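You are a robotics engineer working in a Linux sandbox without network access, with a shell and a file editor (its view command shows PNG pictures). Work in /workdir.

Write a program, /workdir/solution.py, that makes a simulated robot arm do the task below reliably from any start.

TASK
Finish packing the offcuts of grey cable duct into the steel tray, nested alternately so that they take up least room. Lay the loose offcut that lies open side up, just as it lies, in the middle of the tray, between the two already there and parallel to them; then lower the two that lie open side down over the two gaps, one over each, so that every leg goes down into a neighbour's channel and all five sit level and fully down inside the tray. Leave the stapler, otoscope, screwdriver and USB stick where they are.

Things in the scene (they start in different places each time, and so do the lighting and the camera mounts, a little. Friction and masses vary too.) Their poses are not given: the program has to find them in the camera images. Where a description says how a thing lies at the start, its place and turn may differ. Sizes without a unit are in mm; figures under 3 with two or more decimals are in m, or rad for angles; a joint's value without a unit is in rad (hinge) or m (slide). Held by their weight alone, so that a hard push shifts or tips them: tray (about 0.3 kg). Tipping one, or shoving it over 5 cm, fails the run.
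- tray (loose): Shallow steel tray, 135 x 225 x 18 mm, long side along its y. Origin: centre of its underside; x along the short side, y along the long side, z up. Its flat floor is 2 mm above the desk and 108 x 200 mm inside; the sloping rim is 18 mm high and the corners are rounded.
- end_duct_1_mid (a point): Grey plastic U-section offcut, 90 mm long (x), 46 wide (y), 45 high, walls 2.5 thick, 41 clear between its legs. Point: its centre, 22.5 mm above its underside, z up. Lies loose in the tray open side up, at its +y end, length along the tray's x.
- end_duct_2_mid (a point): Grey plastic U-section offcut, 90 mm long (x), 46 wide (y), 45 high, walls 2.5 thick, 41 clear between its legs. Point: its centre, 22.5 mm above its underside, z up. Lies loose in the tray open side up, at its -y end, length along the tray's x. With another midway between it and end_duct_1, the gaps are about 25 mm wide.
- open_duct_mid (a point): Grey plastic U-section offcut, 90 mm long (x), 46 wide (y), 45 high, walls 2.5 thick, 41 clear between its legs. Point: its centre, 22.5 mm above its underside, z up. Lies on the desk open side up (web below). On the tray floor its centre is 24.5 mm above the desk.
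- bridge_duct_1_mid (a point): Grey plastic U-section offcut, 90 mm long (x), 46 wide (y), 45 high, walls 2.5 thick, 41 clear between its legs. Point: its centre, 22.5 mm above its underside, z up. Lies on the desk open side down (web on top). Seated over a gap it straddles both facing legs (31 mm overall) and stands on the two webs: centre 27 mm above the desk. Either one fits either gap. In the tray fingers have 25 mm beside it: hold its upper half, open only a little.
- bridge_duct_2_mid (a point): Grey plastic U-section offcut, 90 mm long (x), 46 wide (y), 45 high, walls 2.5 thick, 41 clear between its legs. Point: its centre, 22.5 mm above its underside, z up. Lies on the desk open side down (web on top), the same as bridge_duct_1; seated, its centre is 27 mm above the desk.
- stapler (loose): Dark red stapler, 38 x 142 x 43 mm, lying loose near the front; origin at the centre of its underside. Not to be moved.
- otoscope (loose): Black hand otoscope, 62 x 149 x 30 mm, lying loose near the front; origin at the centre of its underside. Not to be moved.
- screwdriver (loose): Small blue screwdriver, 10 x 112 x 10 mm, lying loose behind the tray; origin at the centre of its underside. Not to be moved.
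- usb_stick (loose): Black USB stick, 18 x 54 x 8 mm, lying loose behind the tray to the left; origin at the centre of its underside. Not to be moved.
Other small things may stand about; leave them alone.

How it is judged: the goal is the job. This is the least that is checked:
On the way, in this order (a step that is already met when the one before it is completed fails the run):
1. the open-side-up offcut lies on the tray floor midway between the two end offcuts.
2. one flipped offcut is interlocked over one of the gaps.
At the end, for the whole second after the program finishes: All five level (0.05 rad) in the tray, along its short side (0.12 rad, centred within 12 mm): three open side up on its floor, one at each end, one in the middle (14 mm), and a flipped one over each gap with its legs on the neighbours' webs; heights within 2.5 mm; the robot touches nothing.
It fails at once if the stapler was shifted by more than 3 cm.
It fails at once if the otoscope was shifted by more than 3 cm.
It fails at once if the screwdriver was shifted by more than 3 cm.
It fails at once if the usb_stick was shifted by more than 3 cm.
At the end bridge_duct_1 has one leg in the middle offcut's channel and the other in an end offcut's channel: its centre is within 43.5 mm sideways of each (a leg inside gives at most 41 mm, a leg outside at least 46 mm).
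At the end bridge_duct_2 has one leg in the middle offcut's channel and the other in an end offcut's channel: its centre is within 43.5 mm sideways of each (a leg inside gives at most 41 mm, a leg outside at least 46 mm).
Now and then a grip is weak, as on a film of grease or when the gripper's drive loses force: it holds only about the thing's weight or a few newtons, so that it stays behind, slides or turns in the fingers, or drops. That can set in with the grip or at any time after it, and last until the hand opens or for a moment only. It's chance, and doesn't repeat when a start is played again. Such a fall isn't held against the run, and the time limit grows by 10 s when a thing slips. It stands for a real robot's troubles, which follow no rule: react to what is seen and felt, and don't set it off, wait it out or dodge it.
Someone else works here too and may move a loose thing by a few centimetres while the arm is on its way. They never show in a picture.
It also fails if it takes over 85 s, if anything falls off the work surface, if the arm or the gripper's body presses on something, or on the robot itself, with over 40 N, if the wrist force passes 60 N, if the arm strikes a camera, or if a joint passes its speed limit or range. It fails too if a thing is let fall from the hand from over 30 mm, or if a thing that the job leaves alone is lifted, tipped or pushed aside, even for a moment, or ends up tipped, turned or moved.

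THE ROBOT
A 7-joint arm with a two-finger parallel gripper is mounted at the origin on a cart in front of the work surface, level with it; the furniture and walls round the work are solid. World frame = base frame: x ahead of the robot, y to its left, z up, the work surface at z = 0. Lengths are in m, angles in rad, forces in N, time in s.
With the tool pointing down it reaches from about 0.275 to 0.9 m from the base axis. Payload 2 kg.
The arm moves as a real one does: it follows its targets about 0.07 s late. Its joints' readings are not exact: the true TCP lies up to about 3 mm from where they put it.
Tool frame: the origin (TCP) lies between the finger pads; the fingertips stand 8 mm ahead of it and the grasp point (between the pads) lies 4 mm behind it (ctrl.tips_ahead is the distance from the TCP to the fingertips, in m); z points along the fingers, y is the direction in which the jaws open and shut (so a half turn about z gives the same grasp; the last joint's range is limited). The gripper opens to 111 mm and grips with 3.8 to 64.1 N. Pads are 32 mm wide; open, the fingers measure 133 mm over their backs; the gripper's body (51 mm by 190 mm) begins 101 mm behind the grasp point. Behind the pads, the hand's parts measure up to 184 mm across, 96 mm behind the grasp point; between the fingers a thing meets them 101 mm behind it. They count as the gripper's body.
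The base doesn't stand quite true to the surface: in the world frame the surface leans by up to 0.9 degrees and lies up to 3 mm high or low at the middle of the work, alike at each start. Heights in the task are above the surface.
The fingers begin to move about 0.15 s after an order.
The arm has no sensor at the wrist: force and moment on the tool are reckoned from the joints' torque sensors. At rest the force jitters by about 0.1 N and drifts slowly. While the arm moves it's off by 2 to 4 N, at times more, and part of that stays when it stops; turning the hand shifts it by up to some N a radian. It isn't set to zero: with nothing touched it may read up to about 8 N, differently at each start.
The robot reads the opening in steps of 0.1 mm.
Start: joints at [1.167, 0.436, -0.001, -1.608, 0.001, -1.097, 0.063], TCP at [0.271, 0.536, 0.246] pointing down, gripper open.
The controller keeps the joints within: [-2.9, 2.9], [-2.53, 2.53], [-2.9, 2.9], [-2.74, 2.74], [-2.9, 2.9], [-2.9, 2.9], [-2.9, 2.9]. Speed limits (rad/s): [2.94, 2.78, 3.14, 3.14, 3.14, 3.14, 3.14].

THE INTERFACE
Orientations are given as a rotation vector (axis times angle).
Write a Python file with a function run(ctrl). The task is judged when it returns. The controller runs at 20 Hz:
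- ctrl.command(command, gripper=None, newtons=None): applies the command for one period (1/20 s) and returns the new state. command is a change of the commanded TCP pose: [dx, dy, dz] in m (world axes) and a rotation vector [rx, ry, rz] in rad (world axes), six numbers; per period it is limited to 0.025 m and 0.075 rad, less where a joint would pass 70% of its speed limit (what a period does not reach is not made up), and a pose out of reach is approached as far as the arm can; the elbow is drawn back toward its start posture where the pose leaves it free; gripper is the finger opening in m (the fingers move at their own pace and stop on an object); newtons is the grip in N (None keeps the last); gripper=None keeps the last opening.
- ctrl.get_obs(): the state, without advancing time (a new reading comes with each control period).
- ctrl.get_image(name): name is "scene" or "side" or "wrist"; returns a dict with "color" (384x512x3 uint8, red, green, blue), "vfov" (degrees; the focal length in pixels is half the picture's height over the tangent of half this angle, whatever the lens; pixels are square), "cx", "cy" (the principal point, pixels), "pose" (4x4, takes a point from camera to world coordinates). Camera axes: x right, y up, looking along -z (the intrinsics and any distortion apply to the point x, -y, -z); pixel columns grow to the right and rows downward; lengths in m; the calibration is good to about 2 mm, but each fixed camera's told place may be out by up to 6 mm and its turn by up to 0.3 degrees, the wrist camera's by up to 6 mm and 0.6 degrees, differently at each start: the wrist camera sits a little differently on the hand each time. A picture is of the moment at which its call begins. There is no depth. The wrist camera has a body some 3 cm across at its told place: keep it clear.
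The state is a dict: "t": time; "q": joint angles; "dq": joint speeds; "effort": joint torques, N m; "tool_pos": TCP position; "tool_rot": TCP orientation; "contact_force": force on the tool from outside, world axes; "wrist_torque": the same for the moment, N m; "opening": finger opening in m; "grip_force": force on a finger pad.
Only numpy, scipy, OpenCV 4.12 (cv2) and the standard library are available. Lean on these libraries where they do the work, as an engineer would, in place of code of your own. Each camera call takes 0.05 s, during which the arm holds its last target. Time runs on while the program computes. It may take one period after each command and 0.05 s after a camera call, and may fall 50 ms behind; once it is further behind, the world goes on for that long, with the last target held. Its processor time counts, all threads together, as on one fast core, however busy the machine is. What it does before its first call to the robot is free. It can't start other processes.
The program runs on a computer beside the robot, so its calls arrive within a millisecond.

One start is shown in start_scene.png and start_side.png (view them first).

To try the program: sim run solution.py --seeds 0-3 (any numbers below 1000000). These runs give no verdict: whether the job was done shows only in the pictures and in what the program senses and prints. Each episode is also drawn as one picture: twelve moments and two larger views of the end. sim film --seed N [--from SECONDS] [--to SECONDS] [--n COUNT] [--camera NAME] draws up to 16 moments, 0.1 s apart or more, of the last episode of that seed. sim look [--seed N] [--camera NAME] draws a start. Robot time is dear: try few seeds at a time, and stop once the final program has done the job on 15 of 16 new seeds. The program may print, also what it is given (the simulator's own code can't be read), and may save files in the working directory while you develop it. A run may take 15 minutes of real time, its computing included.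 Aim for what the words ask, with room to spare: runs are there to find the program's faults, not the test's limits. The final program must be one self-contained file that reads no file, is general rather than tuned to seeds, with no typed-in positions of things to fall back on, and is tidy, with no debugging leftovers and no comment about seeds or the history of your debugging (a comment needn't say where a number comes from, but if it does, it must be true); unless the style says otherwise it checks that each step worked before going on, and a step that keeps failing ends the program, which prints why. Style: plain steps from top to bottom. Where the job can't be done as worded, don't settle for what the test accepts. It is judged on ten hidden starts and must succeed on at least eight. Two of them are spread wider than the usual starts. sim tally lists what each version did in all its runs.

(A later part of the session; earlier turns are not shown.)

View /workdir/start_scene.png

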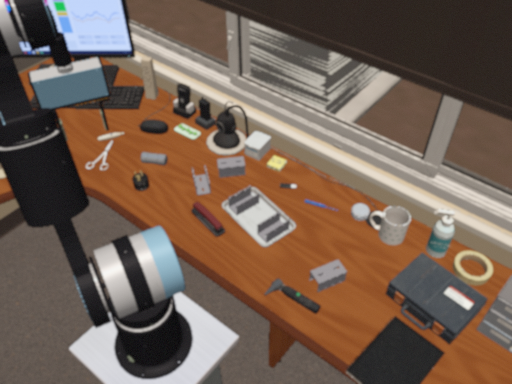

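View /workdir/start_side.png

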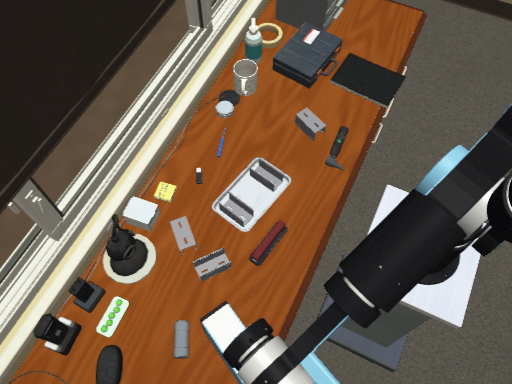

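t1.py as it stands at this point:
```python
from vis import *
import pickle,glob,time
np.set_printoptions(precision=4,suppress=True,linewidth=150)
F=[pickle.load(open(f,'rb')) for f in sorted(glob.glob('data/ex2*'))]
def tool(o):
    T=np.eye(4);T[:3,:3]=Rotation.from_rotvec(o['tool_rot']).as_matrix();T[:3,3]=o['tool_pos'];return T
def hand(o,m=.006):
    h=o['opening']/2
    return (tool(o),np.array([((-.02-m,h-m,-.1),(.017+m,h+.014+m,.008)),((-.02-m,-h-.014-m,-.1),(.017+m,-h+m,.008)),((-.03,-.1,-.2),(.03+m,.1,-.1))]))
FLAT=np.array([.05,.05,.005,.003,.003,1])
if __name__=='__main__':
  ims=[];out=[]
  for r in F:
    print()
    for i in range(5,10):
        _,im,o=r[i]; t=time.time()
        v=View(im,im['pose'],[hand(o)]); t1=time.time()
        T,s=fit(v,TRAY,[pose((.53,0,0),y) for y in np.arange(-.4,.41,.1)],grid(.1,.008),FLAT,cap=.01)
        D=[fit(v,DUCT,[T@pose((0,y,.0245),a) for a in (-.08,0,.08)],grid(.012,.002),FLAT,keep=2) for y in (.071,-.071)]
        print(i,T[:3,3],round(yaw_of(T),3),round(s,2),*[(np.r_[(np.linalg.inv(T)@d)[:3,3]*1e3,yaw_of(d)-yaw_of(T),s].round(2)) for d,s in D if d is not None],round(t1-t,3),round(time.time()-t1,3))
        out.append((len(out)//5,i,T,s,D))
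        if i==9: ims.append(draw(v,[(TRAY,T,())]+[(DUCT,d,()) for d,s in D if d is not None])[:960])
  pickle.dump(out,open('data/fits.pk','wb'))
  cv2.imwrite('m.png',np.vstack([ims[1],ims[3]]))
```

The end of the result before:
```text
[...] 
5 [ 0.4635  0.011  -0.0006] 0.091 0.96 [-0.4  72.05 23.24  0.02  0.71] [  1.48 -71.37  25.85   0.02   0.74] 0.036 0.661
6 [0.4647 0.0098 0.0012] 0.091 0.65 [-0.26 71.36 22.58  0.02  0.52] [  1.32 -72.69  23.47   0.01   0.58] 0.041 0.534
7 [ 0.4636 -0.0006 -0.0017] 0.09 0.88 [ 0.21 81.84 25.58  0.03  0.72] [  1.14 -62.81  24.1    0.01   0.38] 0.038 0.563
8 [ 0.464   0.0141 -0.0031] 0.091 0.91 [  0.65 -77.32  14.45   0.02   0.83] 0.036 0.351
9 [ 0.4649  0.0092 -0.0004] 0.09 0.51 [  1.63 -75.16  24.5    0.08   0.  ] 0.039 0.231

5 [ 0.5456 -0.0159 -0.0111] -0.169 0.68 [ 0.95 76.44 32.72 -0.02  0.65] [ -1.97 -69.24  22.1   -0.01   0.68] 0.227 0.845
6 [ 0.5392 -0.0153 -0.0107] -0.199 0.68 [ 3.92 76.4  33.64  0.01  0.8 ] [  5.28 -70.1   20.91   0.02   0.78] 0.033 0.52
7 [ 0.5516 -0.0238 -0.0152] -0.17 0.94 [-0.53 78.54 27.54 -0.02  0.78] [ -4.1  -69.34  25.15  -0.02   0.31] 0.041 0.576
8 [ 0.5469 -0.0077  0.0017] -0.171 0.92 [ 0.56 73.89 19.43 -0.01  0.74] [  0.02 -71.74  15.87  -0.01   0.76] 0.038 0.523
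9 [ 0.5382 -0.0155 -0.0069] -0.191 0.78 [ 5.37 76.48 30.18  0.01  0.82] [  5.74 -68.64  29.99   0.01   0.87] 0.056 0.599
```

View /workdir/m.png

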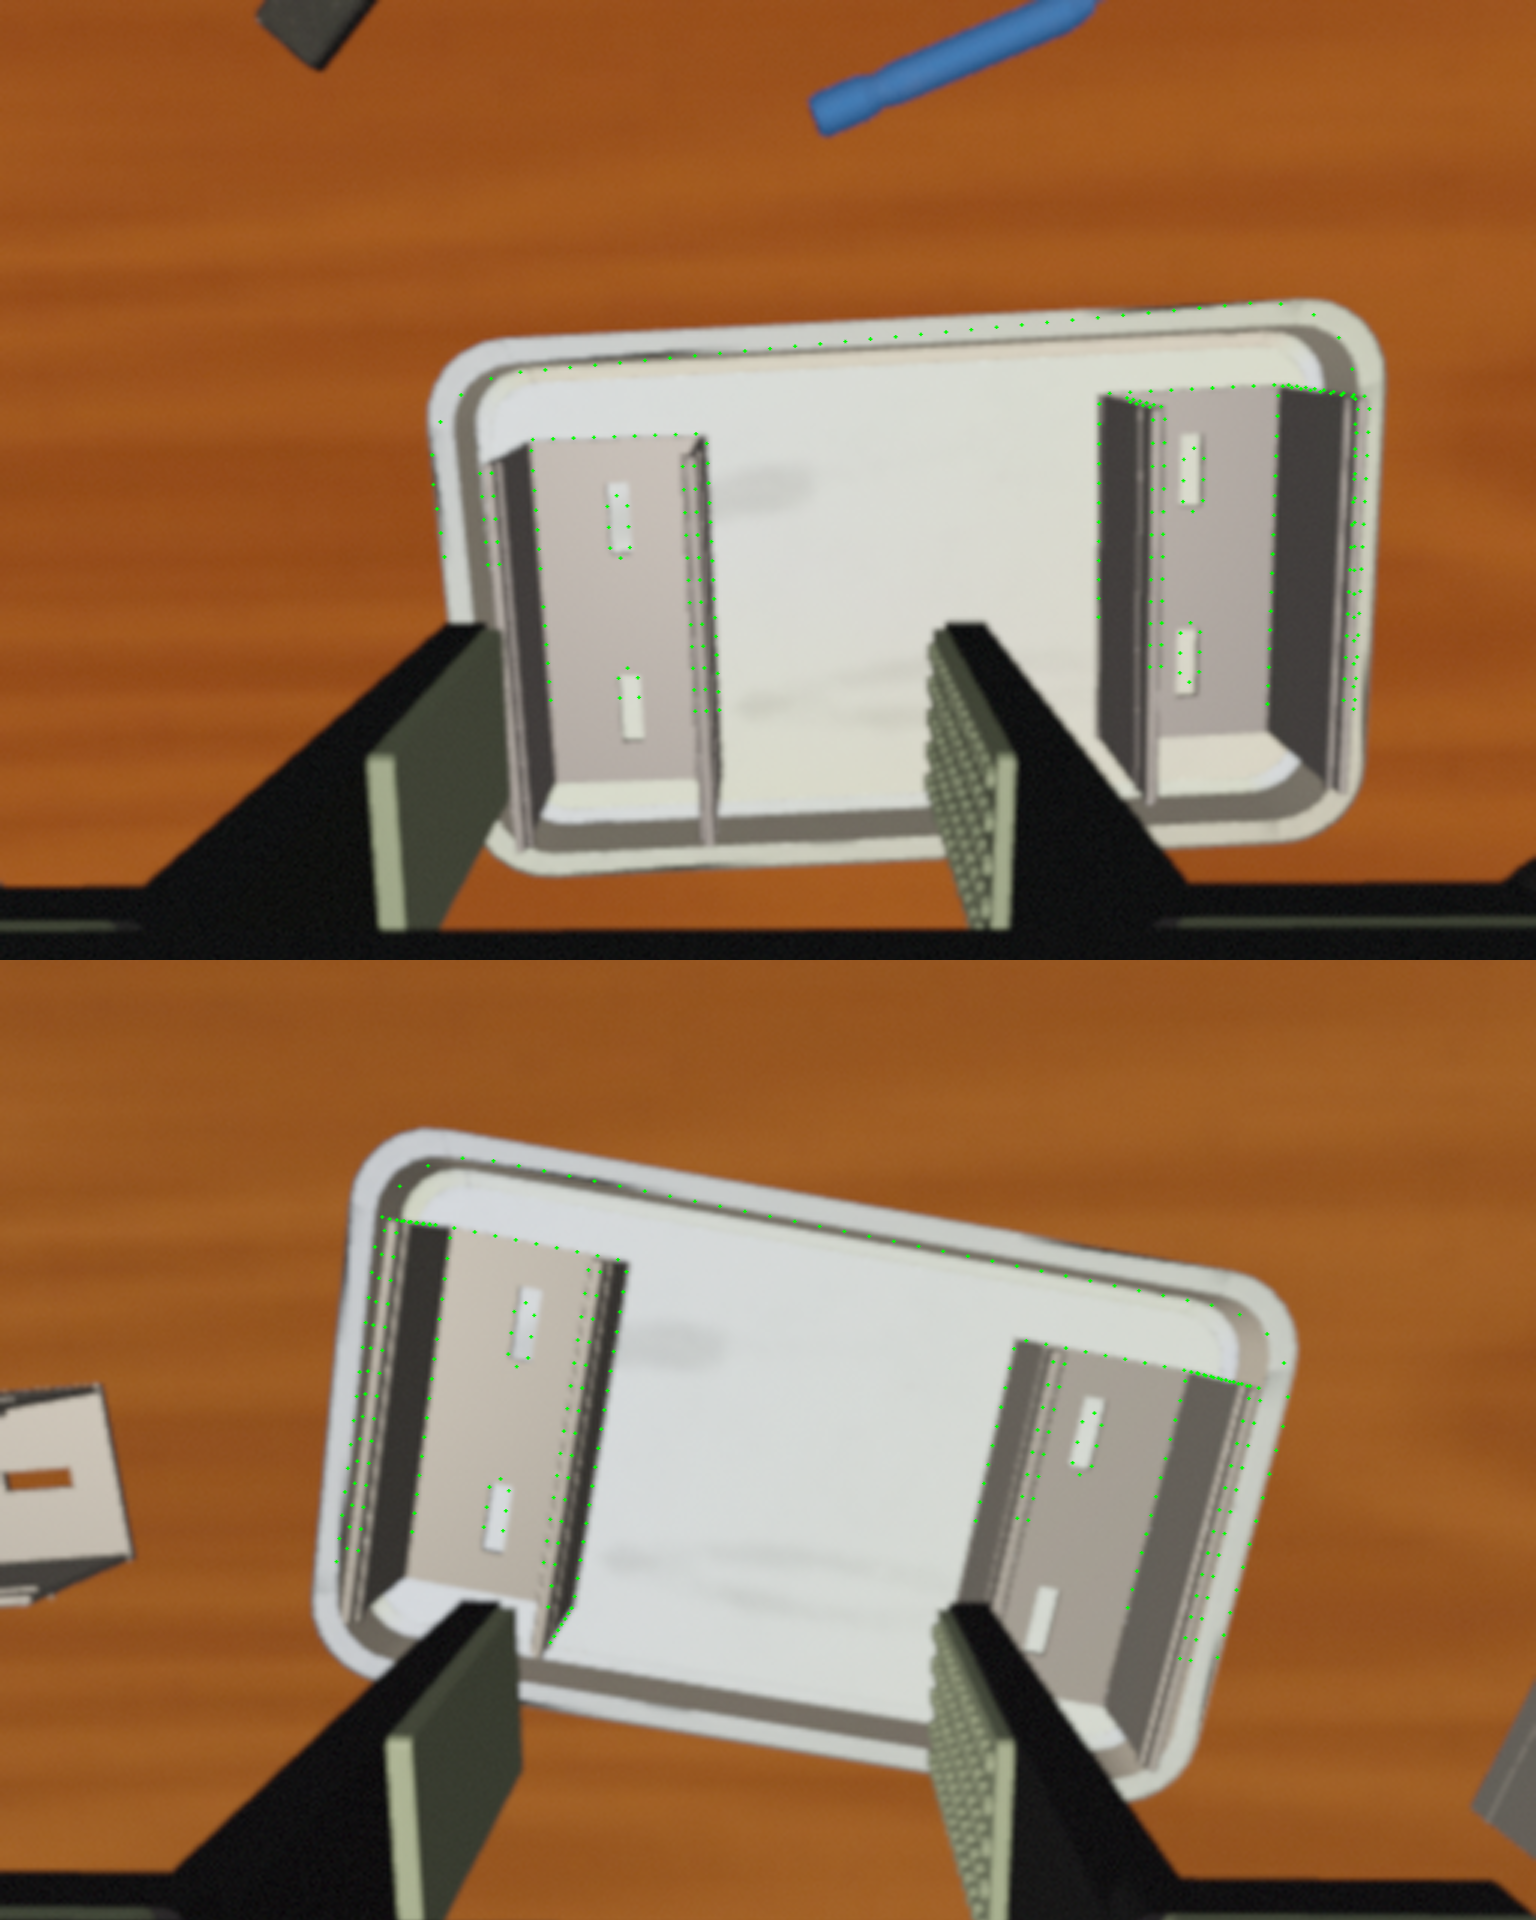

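```bash
cd /workdir; cat > t2.py <<'E'
from t1 import *
from scipy.ndimage import map_coordinates
def edge(img,p0,p1):
    n=81; t=np.linspace(0,1,n)[:,None]; P=np.array(p0)*(1-t)+np.array(p1)*t
    c=np.stack([map_coordinates(img[...,k].astype(float),P[:,::-1].T,order=1) for k in range(3)],1)
    s=(c-c[:8].mean(0))@(c[-8:].mean(0)-c[:8].mean(0)); s/=s[-8:].mean()
    return P[0]+(P[-1]-P[0])*(1-np.trapezoid(s,dx=1/(n-1)))
for r in F:
    img=r[3][1]['color']
    g=img[:,200:300].astype(float).mean((1,2)); d=np.diff(g); v=270+np.argmax(d[270:345])
    E=np.array([edge(img,(u,v-7),(u,v+7)) for u in range(5,510,20)])
    p=np.polyfit((E[:,0]-259)/256,E[:,1],2); print(p, np.std(np.polyval(p,(E[:,0]-259)/256)-E[:,1]))
ims=[]
for i in (3,9,10,11):
    r=F[1]; print(r[i][2]['opening'])
    im=cv2.resize(r[i][1]['color'][200:320,:,::-1],None,fx=4,fy=4,interpolation=cv2.INTER_CUBIC)
    ims.append(((im/255.)**.5*255).astype(np.uint8))
cv2.imwrite('m.png',np.vstack(ims))
E
python3 t2.py
```

View /workdir/m.png

```text
[ -0.0205   1.1605 296.5245] 0.19191526681700513
[  0.0057  -0.8395 328.8578] 0.115111183042908
[ -0.1098  -1.5923 303.6659] 0.10757913067013888
[ -0.0408   1.6048 341.1289] 0.11657475957038028
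0.11114199999999999
0.07002799999999999
0.045994
0.020007999999999998
```

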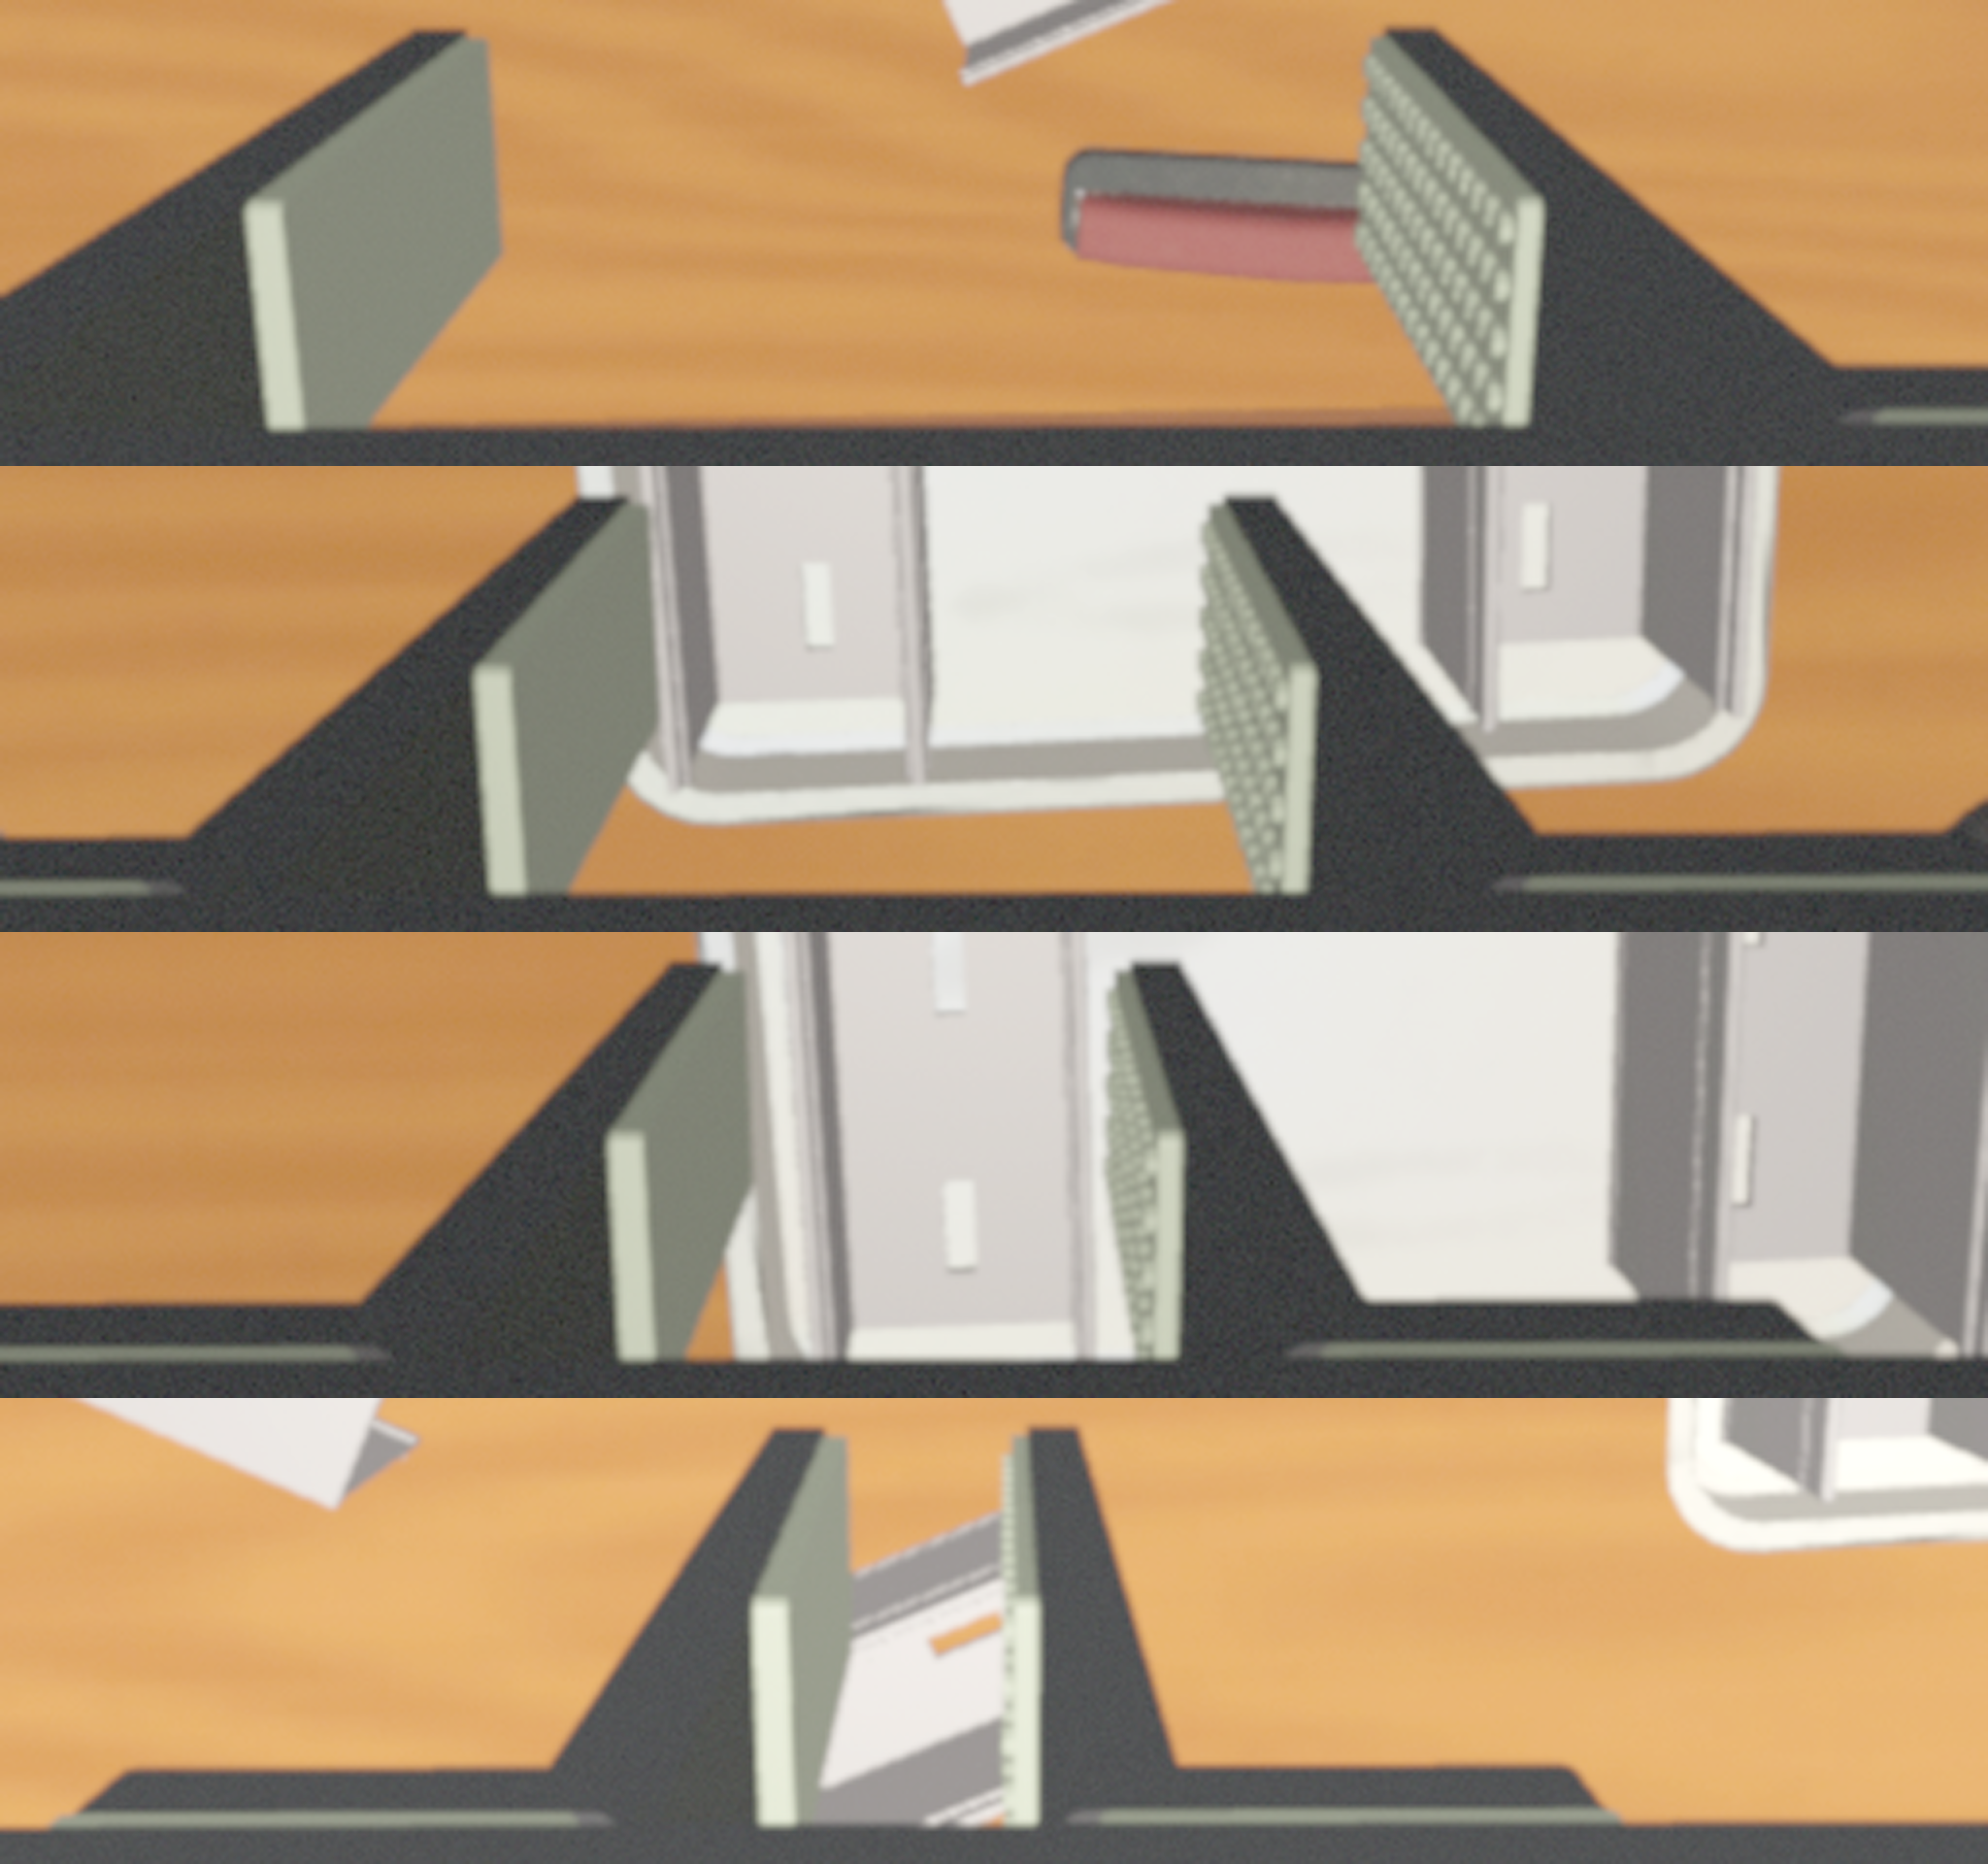

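```bash
cd /workdir; cat > t3.py <<'E'
from t1 import *
def hand_lines(h,p):
    xt,a0,a1,x2,a2,xp,a3,zp,xb,zb=p
    L=[((xb,-.03,zb),(xb,.03,zb))] if h>.05 else []
    for s in (-1,1):
        L+=[((xt,s*(h+a0+.001),.008),(xt,s*(h+a1-.001),.008)),((xt,s*(h+a1),.008),(x2,s*(h+a2),-.07)),
            ((xp-.001,s*(h+a3),zp),(-.002,s*(h+a3),zp)),((xp,s*(h+.0007),zp),(xp,s*(h+a3-.0007),zp))]
    return L
def samp(L,n=8):
    L=np.array(L);t=(np.arange(n)+.5)/n
    return (L[:,:1]+(L[:,1:]-L[:,:1])*t[:,None]).reshape(-1,3), np.repeat((L[:,1]-L[:,0])/np.linalg.norm(L[:,1]-L[:,0],axis=1)[:,None],n,0)
P0=np.array([.016,.003,.0092,.016,.0113,.016,.003,-.051,.0255,-.105])
def blk(o,m=.002):
    h=o['opening']/2
    return (tool(o),np.array([((-.016-m,h-m,-.1),(.016+m,h+.012+m,.008)),((-.016-m,-h-.012-m,-.1),(.016+m,-h+m,.008)),((-.03,-.1,-.2),(.0265,.1,-.1))]))
def tray_pts(a,b,r):
    o=[]
    for k,(sx,sy) in enumerate(((1,1),(-1,1),(-1,-1),(1,-1))):
        for t in np.linspace(k,k+1,7)*np.pi/2: o.append((sx*(a-r)+r*np.cos(t),sy*(b-r)+r*np.sin(t),.018))
    L=ring(o); A=[samp([l],12 if i%7==6 else 1) for i,l in enumerate(L)]
    return np.vstack([x[0] for x in A]),np.vstack([x[1] for x in A])
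def chroma(im):
    c=im['color'].astype(np.float32); g=np.clip(c[...,0]-c[...,2],0,255).astype(np.uint8)
    return dict(im,color=np.dstack([g]*3))
mounts=[];trays=[]
for r in F:
    _,im,o=r[3]; M=np.linalg.inv(tool(o))@im['pose']; v=View(im,M)
    mod=Model(hand_lines(o['opening']/2,P0)[1:],spacing=.002)
    tk=np.arange(-8,8.1,1)*1e-3
    H,s=fit(v,mod,[np.eye(4)],np.array(list(itertools.product(tk,tk,tk[::2]))),np.array([.01]*3+[.005]*3),keep=1,cap=.003)
    print(H[:3,3],Rotation.from_matrix(H[:3,:3]).as_rotvec(),s)
    mounts.append(np.linalg.inv(H)@M)
    _,im,o=r[5]; v=View(chroma(im),tool(o)@mounts[-1],[blk(o)])
    T,s=fit(v,TRAY,[pose((.53,0,0),y) for y in np.arange(-.4,.41,.1)],grid(.1,.008),FLAT,cap=.01); trays.append(T);print(T[:3,3],s)
V={(k,i):(View(r[i][1],np.eye(4)),View(chroma(r[i][1]),np.eye(4))) for k,r in enumerate(F) for i in range(3,12)}
x=np.r_[P0,.0675,.1125,.022,np.zeros(48)]
def unpack(x,k): return nudged(mounts[k],x[13+12*k:19+12*k]),nudged(trays[k],x[19+12*k:25+12*k])
def geo(x,k,i,kind):
    M,T=unpack(x,k); o=F[k][i][2]; v=V[k,i][kind]
    if kind==0: C=M; p,t=samp(hand_lines(o['opening']/2,x[:10]))
    else: C=tool(o)@M; p,t=tray_pts(*x[10:13]); p=apply(T,p); t=t@T[:3,:3].T
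    v.camera,v.eye=C,C[:3,3]
    return v,p,t
for reach in (5,3,2):
    obs=[]
    for k in range(4):
      for i in range(3,12):
        for kind in (0,1):
            v,p,t=geo(x,k,i,kind); uv=v.project(p); a=v.project(p+1e-3*t)-uv; n=a[:,::-1]*(1,-1)/np.linalg.norm(a,axis=1)[:,None]
            off,f=v.nearest_edges(uv,n,reach); f&=(uv>5).all(1)&(uv<v.size-5).all(1)
            if kind: f&=~v.hidden(p,*blk(F[k][i][2]))
            if f.any(): obs.append((k,i,kind,uv+off[:,None]*n,n,f))
    def res(x,split=False):
        R=[]
        for k,i,kind,tg,n,f in obs:
            v,p,t=geo(x,k,i,kind); R.append(((v.project(p)-tg)*n).sum(1)[f])
        return R if split else np.concatenate(R)
    x=least_squares(res,x,loss='cauchy',f_scale=.5,x_scale=.001,max_nfev=12).x
    print(x[:13]*1e3)
for (k,i,kind,*_),R in zip(obs,res(x,1)): print((k,i,kind,len(R),round(float(np.median(abs(R))),2)),end='')
print()
M0=np.linalg.inv(tool(F[0][3][2]))@F[0][3][1]['pose']
for k in range(4):
    M,T=unpack(x,k); print((M-M0)[:3,3]*1e3,np.degrees(Rotation.from_matrix(M[:3,:3]@M0[:3,:3].T).as_rotvec()),T[:3,3],T[:3,2])
pickle.dump([unpack(x,k) for k in range(4)],open('data/ba.pk','wb'))
E
OMP_NUM_THREADS=1 python3 t3.py
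```

```text
[0.0039 0.0013 0.0009] [0.0014 0.     0.0032] 0.9765994792299157
[0.4568 0.0729 0.0055] 0.9729722857585886
[-0.0004 -0.0001 -0.004 ] [ 0.0045 -0.0015 -0.0025] 0.9834113074880948
[ 0.5267 -0.0402  0.0055] 0.966388251377553
[ 0.0008 -0.0001  0.0031] [ 0.0034 -0.0022 -0.007 ] 0.967307203402179
[0.4639 0.01   0.0049] 0.9694009581916148
[-0.0047  0.0009 -0.0003] [-0.0016  0.0011  0.0025] 0.9355583042058991
[ 0.5493 -0.0107  0.0055] 0.9709292858691262
[  15.4536    3.0005    9.2958   15.6445   11.2012   15.1333    3.0127  -52.0744   25.1313 -105.1727   67.7211  112.6246   20.7349]
[  15.4521 -110.4724    9.3273   15.5694   11.0982   15.0192    2.9898  -52.175    25.0975 -105.7262   68.1442  113.2965   20.2266]
[   15.466  -2986.6445     9.4292    15.5848    11.1973    15.0414     2.9854   -48.0596    25.7018  -102.8586    68.1356   113.2869    20.1804]
(0, 3, 0, 49, 0.04)(0, 3, 1, 66, 0.88)(0, 4, 0, 48, 0.03)(0, 4, 1, 26, 0.98)(0, 5, 0, 48, 0.03)(0, 5, 1, 60, 0.22)(0, 6, 0, 47, 0.03)(0, 6, 1, 33, 0.25)(0, 7, 0, 46, 0.03)(0, 7, 1, 41, 0.2)(0, 8, 0, 45, 0.04)(0, 8, 1, 32, 0.23)(0, 9, 0, 50, 0.22)(0, 9, 1, 25, 0.37)(0, 10, 0, 49, 0.03)(0, 10, 1, 13, 0.33)(0, 11, 0, 50, 0.23)(0, 11, 1, 19, 1.57)(1, 3, 0, 47, 0.08)(1, 3, 1, 39, 1.16)(1, 4, 0, 46, 0.08)(1, 4, 1, 66, 0.91)(1, 5, 0, 47, 0.08)(1, 5, 1, 72, 0.29)(1, 6, 0, 49, 0.09)(1, 6, 1, 64, 0.2)(1, 7, 0, 48, 0.03)(1, 7, 1, 43, 0.19)(1, 8, 0, 49, 0.06)(1, 8, 1, 58, 0.2)(1, 9, 0, 44, 0.23)(1, 9, 1, 46, 0.28)(1, 10, 0, 46, 0.13)(1, 10, 1, 21, 0.24)(1, 11, 0, 50, 0.2)(1, 11, 1, 29, 0.73)(2, 3, 0, 48, 0.04)(2, 3, 1, 35, 1.56)(2, 4, 0, 48, 0.05)(2, 4, 1, 40, 0.83)(2, 5, 0, 52, 0.05)(2, 5, 1, 72, 0.26)(2, 6, 0, 51, 0.05)(2, 6, 1, 23, 0.19)(2, 7, 0, 49, 0.05)(2, 7, 1, 44, 0.05)(2, 8, 0, 49, 0.05)(2, 8, 1, 40, 0.17)(2, 9, 0, 49, 0.22)(2, 9, 1, 30, 0.32)(2, 10, 0, 49, 0.04)(2, 10, 1, 18, 0.53)(2, 11, 0, 51, 0.25)(2, 11, 1, 21, 0.81)(3, 3, 0, 55, 0.18)(3, 3, 1, 42, 1.0)(3, 4, 0, 55, 0.08)(3, 4, 1, 48, 0.81)(3, 5, 0, 49, 0.06)(3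, 5, 1, 72, 0.51)(3, 6, 0, 54, 0.18)(3, 6, 1, 63, 0.06)(3, 7, 0, 42, 0.18)(3, 7, 1, 47, 0.18)(3, 8, 0, 47, 0.19)(3, 8, 1, 65, 0.22)(3, 9, 0, 49, 0.07)(3, 9, 1, 61, 0.26)(3, 10, 0, 48, 0.06)(3, 10, 1, 47, 0.26)(3, 11, 0, 50, 0.06)(3, 11, 1, 33, 0.8)
[-4.5855 -2.0739  2.0139] [-0.1924  0.0634 -0.1383] [ 0.4556  0.0728 -0.0043] [0.0037 0.0041 1.    ]
[-0.8491 -1.076   6.5442] [-0.4619  0.2611  0.1731] [ 0.5268 -0.0424 -0.0028] [0.0001 0.0105 0.9999]
[-2.2196 -0.3118 -0.515 ] [-0.3036  0.2828  0.4311] [ 0.4633  0.009  -0.0031] [-0.0016  0.0092  1.    ]
[ 3.9663 -0.6649  3.1067] [ 0.0895  0.1102 -0.072 ] [ 0.5495 -0.0115 -0.0029] [-0.0001  0.014   0.9999]
```

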